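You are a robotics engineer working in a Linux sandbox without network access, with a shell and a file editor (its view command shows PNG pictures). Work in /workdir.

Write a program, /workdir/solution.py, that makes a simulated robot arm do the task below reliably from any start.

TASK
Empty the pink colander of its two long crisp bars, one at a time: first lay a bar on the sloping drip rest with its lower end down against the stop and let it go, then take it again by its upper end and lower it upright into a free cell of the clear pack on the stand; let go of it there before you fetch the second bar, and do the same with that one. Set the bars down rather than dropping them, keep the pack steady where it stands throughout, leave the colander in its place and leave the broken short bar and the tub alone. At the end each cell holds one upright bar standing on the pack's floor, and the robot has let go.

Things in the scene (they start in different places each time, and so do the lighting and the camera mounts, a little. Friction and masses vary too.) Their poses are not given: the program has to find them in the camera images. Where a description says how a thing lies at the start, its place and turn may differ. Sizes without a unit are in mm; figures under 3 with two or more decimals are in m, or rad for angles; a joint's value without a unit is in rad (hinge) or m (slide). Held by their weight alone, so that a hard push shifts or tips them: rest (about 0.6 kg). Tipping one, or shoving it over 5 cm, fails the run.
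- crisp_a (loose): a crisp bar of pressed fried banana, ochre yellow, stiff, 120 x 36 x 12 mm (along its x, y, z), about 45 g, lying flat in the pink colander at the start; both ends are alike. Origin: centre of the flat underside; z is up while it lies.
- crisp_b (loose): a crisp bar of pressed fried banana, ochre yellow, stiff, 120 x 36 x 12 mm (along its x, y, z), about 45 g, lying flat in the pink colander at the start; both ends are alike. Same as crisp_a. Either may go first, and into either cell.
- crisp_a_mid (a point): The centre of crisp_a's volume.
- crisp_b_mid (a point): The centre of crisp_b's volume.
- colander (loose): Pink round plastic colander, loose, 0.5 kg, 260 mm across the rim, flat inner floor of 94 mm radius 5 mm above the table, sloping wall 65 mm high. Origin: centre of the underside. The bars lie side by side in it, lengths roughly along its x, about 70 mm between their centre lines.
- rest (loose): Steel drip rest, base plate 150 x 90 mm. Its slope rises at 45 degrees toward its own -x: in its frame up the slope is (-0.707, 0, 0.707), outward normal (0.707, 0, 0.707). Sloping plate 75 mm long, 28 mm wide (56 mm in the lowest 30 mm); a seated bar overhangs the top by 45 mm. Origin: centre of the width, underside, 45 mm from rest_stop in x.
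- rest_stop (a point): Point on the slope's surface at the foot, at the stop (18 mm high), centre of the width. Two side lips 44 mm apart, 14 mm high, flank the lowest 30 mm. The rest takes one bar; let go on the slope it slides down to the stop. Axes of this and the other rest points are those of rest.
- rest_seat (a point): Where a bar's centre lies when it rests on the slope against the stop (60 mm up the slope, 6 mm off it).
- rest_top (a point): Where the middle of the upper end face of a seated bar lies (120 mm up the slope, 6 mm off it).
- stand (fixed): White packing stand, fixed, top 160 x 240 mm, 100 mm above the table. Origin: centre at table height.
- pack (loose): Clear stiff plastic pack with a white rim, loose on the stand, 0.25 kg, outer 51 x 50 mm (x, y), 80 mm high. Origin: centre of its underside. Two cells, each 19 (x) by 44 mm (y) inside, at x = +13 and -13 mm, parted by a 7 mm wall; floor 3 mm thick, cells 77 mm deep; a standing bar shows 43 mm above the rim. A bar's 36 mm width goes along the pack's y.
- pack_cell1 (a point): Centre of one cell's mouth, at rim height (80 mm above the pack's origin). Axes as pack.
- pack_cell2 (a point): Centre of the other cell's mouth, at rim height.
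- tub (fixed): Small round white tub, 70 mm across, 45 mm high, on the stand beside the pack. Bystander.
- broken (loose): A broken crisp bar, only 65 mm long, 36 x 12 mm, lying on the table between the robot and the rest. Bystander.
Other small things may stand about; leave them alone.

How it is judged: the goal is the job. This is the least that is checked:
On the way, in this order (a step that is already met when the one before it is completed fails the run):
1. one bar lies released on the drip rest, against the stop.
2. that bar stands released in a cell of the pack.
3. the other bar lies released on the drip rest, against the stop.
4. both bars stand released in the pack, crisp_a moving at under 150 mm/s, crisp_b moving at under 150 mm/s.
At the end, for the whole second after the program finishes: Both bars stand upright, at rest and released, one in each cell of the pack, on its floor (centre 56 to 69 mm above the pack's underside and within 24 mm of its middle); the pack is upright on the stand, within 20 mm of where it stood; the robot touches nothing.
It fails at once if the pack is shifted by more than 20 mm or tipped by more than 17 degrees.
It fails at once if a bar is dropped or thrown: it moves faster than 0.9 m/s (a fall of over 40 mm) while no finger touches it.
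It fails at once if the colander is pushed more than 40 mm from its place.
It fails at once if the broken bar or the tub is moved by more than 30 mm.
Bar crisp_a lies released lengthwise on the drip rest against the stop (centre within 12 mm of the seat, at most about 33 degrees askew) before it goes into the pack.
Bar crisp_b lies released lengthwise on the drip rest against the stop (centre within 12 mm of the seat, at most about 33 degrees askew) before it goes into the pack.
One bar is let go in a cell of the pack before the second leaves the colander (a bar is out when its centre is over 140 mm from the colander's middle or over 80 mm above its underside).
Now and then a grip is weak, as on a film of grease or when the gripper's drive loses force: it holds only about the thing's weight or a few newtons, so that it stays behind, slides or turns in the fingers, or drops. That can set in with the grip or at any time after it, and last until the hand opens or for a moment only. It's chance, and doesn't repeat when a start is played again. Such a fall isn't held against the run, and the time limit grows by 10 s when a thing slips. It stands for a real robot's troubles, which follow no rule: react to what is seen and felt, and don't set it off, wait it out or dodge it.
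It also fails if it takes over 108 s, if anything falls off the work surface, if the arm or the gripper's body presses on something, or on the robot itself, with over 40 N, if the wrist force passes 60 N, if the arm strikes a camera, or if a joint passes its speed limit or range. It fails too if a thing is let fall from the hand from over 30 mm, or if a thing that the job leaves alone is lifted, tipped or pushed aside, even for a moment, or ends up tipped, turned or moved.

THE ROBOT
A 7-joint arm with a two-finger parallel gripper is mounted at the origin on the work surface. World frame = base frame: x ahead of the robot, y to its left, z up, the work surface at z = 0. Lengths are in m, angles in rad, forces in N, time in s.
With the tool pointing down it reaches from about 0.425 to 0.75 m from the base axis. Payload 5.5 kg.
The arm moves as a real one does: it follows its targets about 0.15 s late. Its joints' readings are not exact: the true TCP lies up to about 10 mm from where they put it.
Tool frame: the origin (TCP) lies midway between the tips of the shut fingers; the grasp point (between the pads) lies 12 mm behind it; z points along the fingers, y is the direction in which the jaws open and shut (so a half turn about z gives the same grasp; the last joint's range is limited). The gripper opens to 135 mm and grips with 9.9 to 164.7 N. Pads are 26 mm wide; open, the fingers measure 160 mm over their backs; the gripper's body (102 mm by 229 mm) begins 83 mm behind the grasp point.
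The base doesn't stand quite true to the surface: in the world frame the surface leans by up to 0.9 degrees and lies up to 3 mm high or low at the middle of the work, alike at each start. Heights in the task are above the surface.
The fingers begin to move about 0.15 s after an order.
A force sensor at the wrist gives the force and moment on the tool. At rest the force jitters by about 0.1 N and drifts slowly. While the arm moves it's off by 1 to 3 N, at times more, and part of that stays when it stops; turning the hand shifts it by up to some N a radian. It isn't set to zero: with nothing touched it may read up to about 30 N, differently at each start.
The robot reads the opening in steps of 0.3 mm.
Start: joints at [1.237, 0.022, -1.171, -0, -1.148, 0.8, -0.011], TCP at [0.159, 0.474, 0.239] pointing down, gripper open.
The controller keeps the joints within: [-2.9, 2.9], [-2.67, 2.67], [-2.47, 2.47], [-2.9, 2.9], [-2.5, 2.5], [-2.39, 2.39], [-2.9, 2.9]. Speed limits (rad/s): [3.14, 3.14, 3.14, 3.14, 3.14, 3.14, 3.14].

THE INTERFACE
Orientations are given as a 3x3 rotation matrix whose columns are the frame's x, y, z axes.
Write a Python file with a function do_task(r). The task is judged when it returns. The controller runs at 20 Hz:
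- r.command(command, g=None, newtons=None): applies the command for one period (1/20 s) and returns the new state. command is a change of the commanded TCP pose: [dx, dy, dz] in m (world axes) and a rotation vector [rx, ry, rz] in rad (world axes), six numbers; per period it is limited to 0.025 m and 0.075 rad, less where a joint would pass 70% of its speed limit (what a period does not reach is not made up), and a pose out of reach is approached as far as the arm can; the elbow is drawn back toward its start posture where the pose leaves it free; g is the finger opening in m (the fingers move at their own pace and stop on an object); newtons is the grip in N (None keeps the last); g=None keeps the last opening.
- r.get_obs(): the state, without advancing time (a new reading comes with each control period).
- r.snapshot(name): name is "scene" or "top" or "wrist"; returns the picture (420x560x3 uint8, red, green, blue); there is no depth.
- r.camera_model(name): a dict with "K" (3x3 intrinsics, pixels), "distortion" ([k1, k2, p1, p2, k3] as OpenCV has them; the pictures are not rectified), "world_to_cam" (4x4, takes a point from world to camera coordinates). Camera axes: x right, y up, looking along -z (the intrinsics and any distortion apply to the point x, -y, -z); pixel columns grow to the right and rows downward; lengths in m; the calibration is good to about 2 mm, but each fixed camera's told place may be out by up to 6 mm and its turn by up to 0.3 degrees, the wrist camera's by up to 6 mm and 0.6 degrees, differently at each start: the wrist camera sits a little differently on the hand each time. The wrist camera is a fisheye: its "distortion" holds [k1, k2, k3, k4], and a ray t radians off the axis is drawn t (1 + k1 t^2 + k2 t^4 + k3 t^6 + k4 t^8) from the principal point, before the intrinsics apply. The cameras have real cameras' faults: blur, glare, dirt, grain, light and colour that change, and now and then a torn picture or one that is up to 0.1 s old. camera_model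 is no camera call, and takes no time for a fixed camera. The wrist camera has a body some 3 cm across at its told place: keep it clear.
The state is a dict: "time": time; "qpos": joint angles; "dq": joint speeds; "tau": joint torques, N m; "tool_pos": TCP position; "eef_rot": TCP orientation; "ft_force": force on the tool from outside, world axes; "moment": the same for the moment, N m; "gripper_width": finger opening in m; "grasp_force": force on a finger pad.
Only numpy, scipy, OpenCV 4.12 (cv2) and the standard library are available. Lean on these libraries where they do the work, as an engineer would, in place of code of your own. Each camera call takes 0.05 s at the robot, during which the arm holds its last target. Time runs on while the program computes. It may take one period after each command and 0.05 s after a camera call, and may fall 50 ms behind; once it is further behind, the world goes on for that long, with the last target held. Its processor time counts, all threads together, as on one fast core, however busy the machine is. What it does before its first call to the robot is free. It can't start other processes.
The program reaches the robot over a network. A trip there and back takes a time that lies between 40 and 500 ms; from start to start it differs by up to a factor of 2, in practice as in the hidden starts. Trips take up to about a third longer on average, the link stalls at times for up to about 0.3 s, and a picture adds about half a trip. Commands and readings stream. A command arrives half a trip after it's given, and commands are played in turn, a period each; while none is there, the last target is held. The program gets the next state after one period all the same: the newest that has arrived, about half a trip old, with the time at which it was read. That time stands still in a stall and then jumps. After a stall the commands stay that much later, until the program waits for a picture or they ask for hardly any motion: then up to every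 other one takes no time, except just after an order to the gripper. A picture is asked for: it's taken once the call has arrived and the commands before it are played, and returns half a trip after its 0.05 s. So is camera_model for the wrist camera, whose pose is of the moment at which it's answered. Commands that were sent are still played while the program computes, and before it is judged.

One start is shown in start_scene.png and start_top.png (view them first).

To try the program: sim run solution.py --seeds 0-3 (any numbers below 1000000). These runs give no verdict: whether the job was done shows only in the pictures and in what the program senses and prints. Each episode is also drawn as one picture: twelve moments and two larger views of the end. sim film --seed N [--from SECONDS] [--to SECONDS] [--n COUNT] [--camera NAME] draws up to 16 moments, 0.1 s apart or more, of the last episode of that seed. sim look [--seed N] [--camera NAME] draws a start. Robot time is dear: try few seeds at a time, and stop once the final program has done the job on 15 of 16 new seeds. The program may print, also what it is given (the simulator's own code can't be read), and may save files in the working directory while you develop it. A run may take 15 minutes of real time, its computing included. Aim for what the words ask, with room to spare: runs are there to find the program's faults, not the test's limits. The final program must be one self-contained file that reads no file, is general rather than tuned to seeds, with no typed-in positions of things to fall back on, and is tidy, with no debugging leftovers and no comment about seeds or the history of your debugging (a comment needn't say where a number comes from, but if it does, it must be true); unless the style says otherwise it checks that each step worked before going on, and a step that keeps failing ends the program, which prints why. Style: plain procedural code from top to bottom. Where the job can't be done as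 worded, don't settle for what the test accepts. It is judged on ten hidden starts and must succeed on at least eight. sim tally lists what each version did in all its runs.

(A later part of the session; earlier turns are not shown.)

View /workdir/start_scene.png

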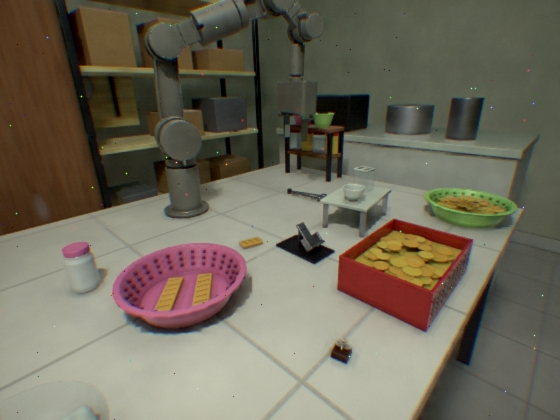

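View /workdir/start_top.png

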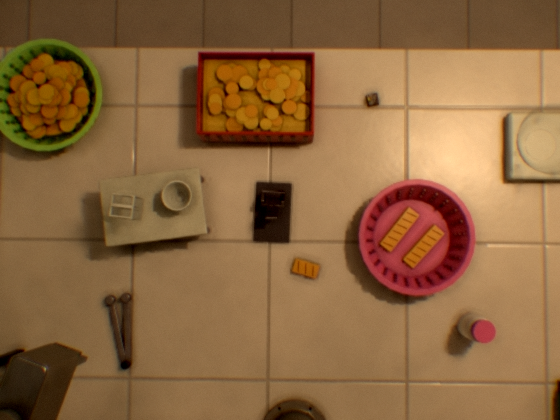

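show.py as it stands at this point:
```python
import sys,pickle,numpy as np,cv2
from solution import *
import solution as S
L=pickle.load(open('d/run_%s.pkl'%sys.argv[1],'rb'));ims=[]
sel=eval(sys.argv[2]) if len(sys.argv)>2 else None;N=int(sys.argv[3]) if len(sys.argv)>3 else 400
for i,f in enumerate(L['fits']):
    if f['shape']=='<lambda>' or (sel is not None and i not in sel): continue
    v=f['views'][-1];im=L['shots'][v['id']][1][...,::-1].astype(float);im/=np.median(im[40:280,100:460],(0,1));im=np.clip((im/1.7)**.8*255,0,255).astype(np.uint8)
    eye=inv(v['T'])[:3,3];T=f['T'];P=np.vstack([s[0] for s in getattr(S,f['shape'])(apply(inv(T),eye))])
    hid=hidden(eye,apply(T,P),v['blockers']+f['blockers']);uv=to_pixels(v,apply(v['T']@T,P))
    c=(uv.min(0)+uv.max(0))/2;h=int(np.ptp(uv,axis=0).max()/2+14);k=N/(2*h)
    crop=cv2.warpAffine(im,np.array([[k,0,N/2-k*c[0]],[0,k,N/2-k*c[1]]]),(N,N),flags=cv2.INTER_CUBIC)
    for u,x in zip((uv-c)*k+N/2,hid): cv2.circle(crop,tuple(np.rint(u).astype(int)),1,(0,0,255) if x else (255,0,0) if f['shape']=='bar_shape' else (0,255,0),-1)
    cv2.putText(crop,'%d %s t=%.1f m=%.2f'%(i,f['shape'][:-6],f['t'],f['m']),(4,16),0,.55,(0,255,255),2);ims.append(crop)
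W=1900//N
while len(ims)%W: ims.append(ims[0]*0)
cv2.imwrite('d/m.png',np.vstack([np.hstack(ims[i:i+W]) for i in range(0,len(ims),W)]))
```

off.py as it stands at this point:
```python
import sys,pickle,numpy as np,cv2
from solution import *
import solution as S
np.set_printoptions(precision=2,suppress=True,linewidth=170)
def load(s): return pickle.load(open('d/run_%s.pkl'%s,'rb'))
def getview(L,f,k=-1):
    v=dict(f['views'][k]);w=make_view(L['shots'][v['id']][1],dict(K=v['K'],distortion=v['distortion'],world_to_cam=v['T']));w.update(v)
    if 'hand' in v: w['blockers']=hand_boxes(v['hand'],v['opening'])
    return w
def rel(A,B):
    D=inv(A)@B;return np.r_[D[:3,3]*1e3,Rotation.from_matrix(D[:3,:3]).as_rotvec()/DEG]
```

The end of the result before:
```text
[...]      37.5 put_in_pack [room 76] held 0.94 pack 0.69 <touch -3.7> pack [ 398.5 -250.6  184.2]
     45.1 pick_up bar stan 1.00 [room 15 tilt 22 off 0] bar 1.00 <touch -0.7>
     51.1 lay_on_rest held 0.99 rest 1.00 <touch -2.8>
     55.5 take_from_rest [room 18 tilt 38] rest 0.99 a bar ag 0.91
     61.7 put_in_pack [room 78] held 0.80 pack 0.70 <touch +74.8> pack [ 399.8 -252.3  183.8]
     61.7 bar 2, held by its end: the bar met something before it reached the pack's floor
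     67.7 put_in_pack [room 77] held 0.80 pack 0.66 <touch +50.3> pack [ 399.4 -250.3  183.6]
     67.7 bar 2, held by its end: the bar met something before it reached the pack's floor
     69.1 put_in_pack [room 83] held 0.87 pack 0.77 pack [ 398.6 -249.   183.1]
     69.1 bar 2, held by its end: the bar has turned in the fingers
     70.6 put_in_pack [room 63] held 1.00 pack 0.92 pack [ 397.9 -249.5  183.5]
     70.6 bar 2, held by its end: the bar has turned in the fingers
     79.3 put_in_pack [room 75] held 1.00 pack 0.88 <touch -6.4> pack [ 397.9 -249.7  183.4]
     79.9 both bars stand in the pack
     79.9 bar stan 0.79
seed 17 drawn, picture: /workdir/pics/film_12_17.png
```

```bash
cd /workdir; python3 show.py 17 "[i for i,f in enumerate(L['fits']) if f['by'] not in ('pick_up','lay_on_rest','survey_from_hand','take_from_rest') and not (f['shape']=='bar_shape' and f['m']>.96 and f['t']<55)][:25]" 380; cp d/m.png d/m2.png;  python3 show.py 3 "[i for i,f in enumerate(L['fits']) if f['t']<23 and f['by']!='<listcomp>' and f['by']!='find_bar' or f['t']>24 and f['by']!='pick_up']" 380
```

View /workdir/d/m2.png

View /workdir/d/m.png

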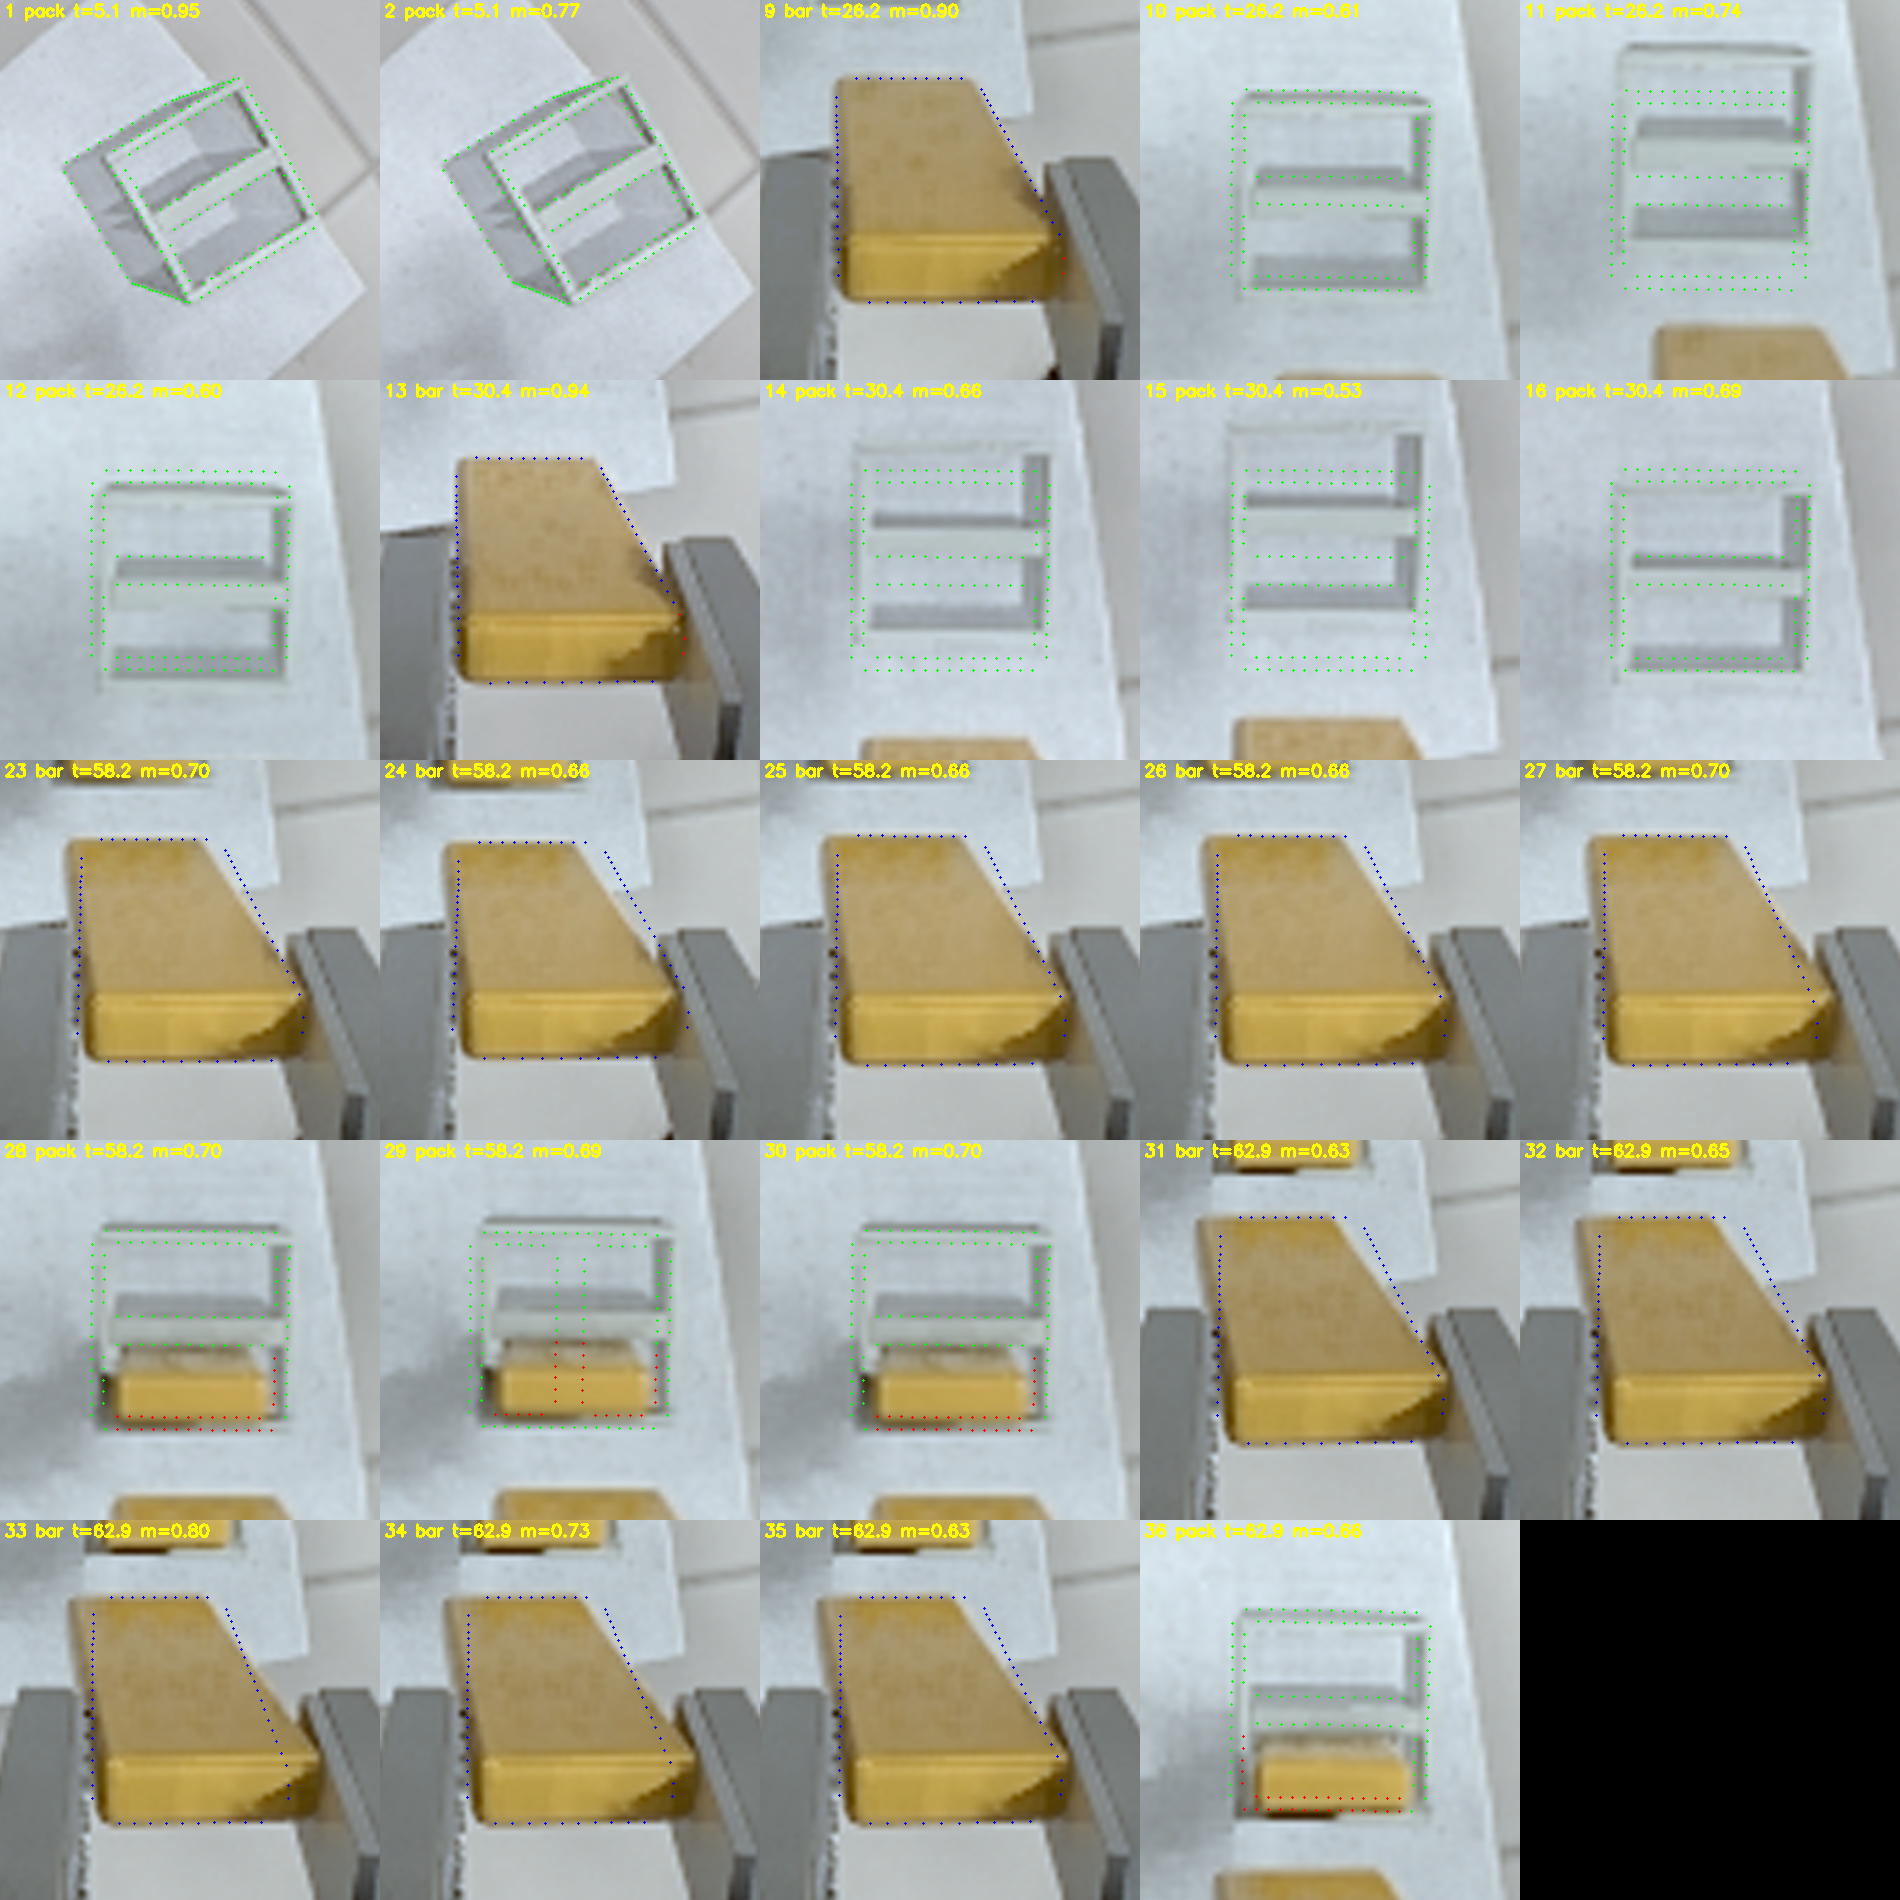

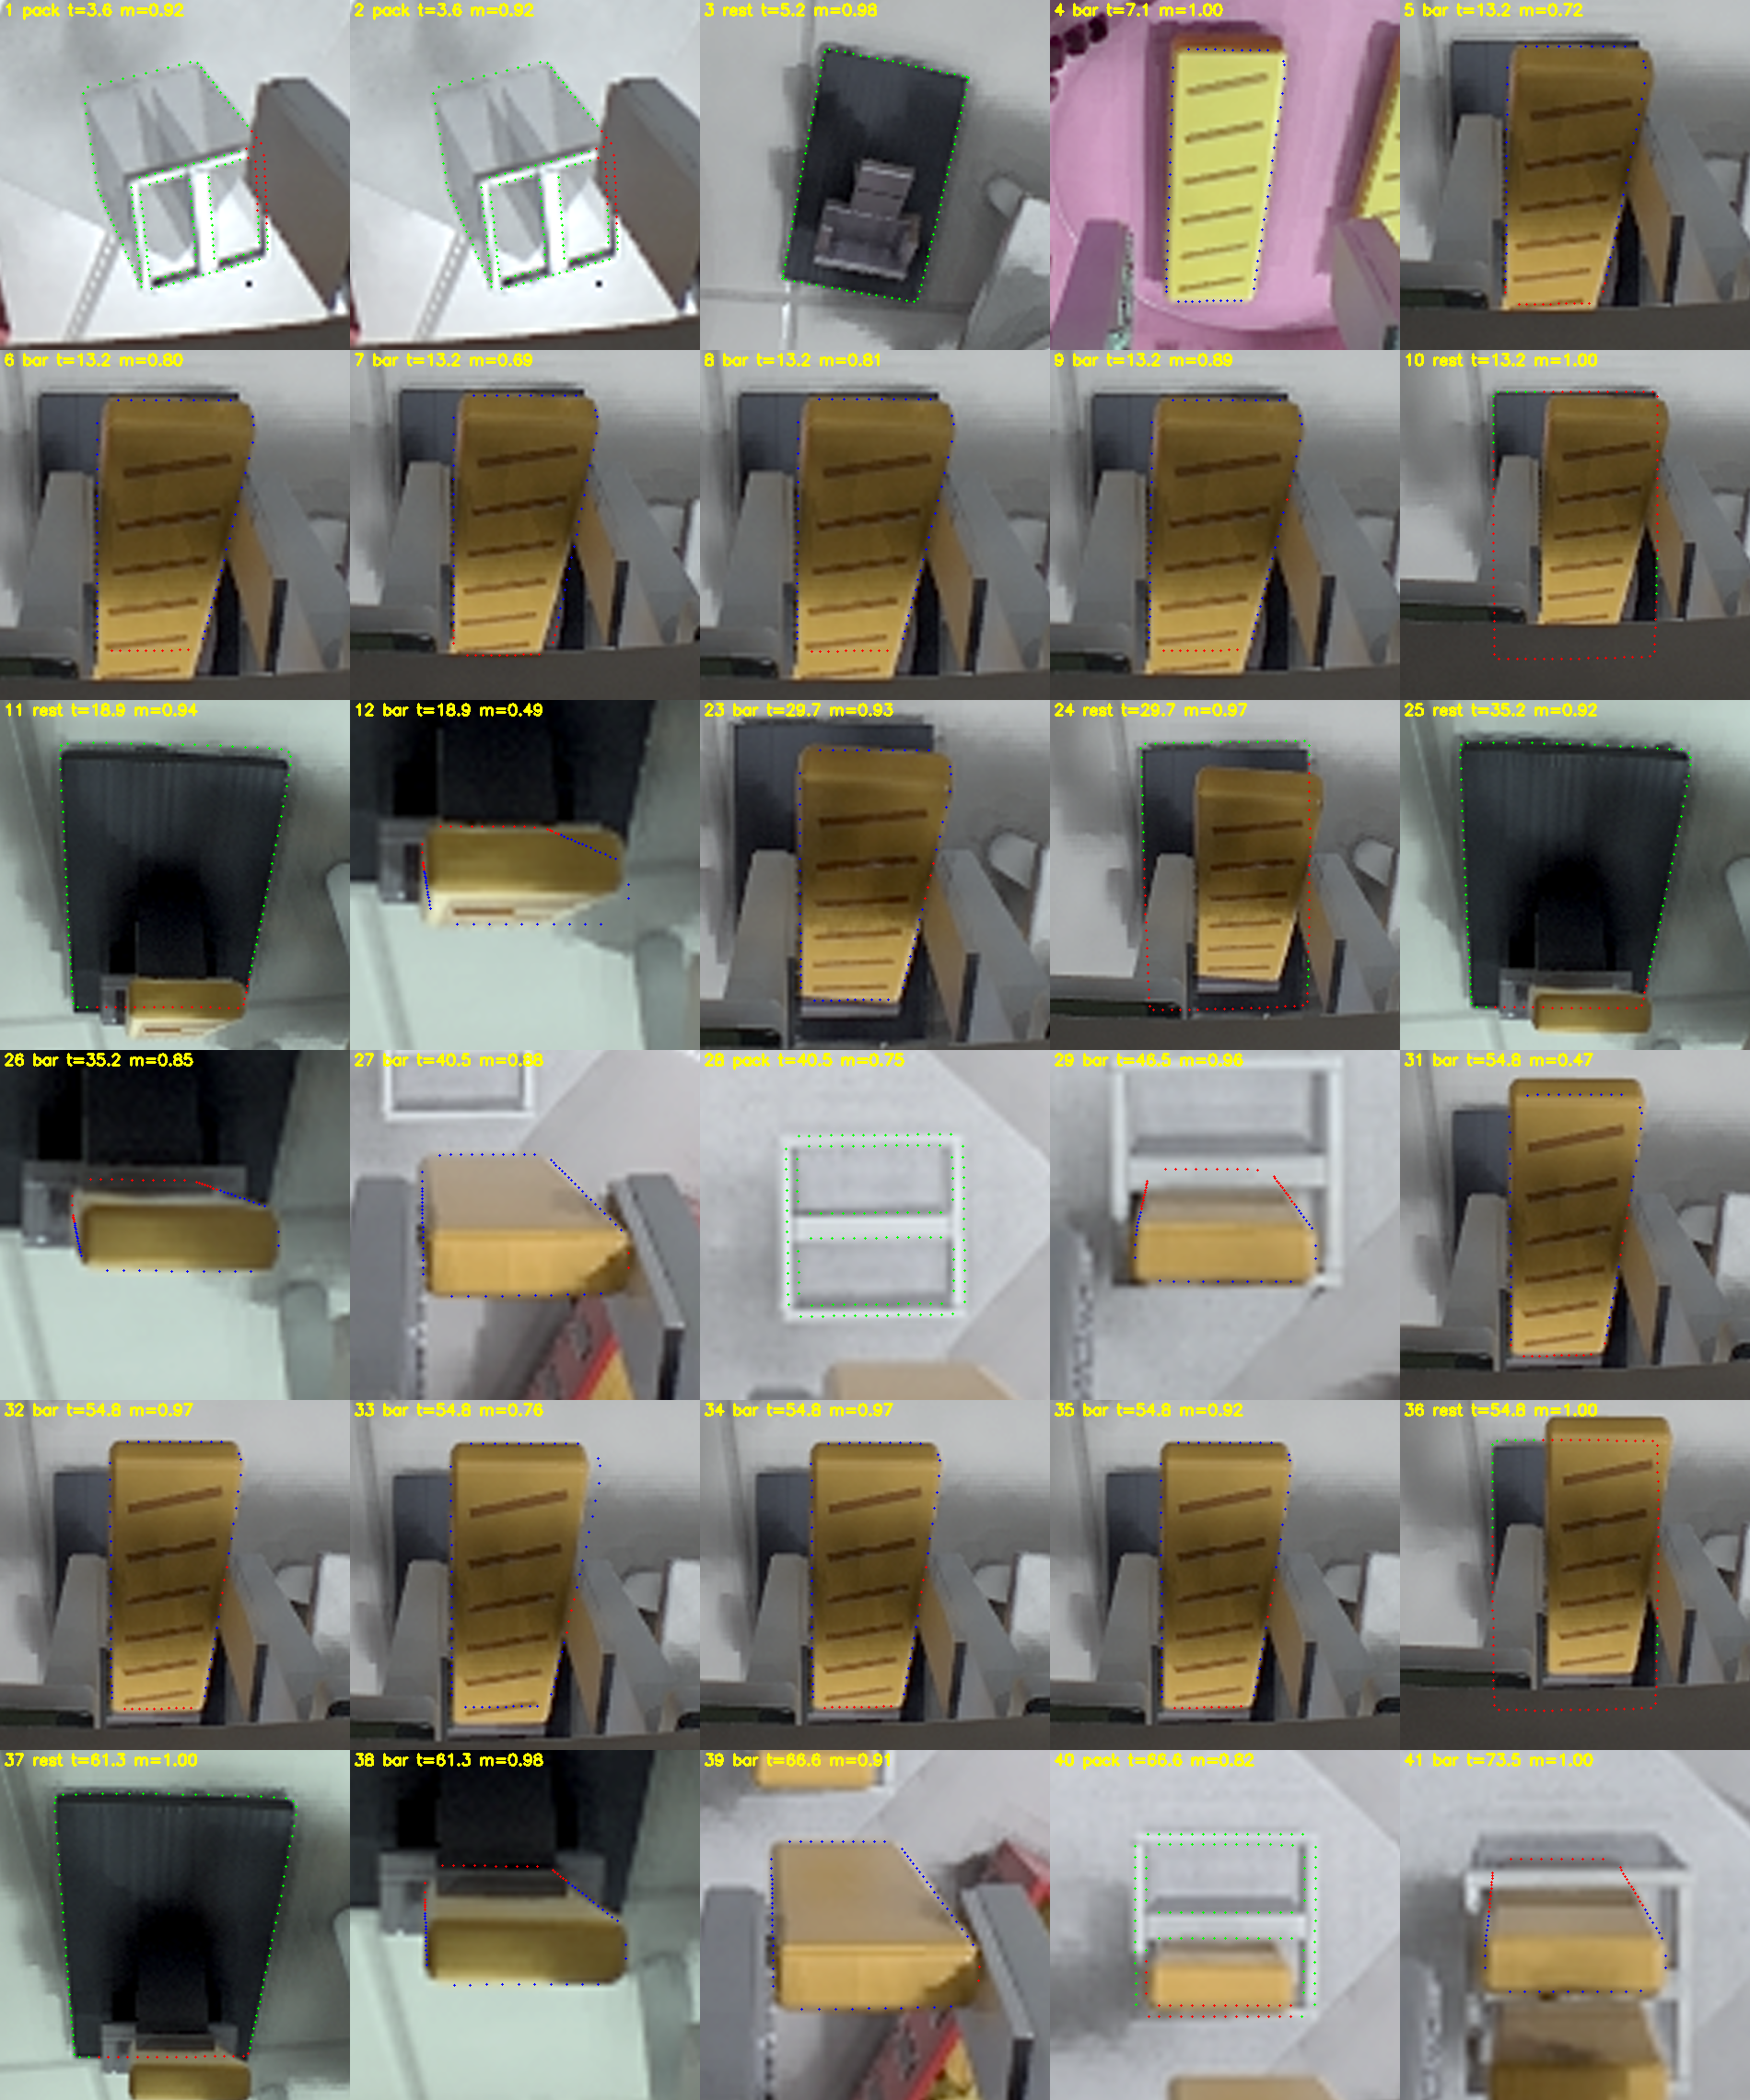

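```bash
cd /workdir; cat > t8.py <<'E'
from off import *
ims=[]
for s,i in [(3,3),(17,3)]:
    L=load(s);f=L['fits'][i];v=getview(L,f)
    p,g=birds_eye(v,v['colour'],pose((0.45,0,0)),(.6,.75),.002);ims.append(np.clip(p[...,::-1]*170,0,255).astype(np.uint8))
    w=L['job']['grip'];print([round(o['gripper_width']*1e3,1) for n,im,o in L['shots']])
cv2.imwrite('d/m.png',np.hstack(ims))
E
python3 t8.py
```

View /workdir/d/m.png

```text
[135.2, 135.2, 135.2, 135.2, 54.1, 36.3, 64.1, 134.9, 134.9, 54.1, 35.5, 64.1, 35.8, 35.8, 54.1, 54.1, 35.8, 64.1, 35.8, 35.8, 54.1]
[135.2, 135.2, 135.2, 135.2, 54.1, 35.8, 64.1, 35.8, 35.8, 54.1, 54.1, 35.2, 64.1, 36.3, 36.6, 36.0, 36.0, 36.0, 54.1]
```

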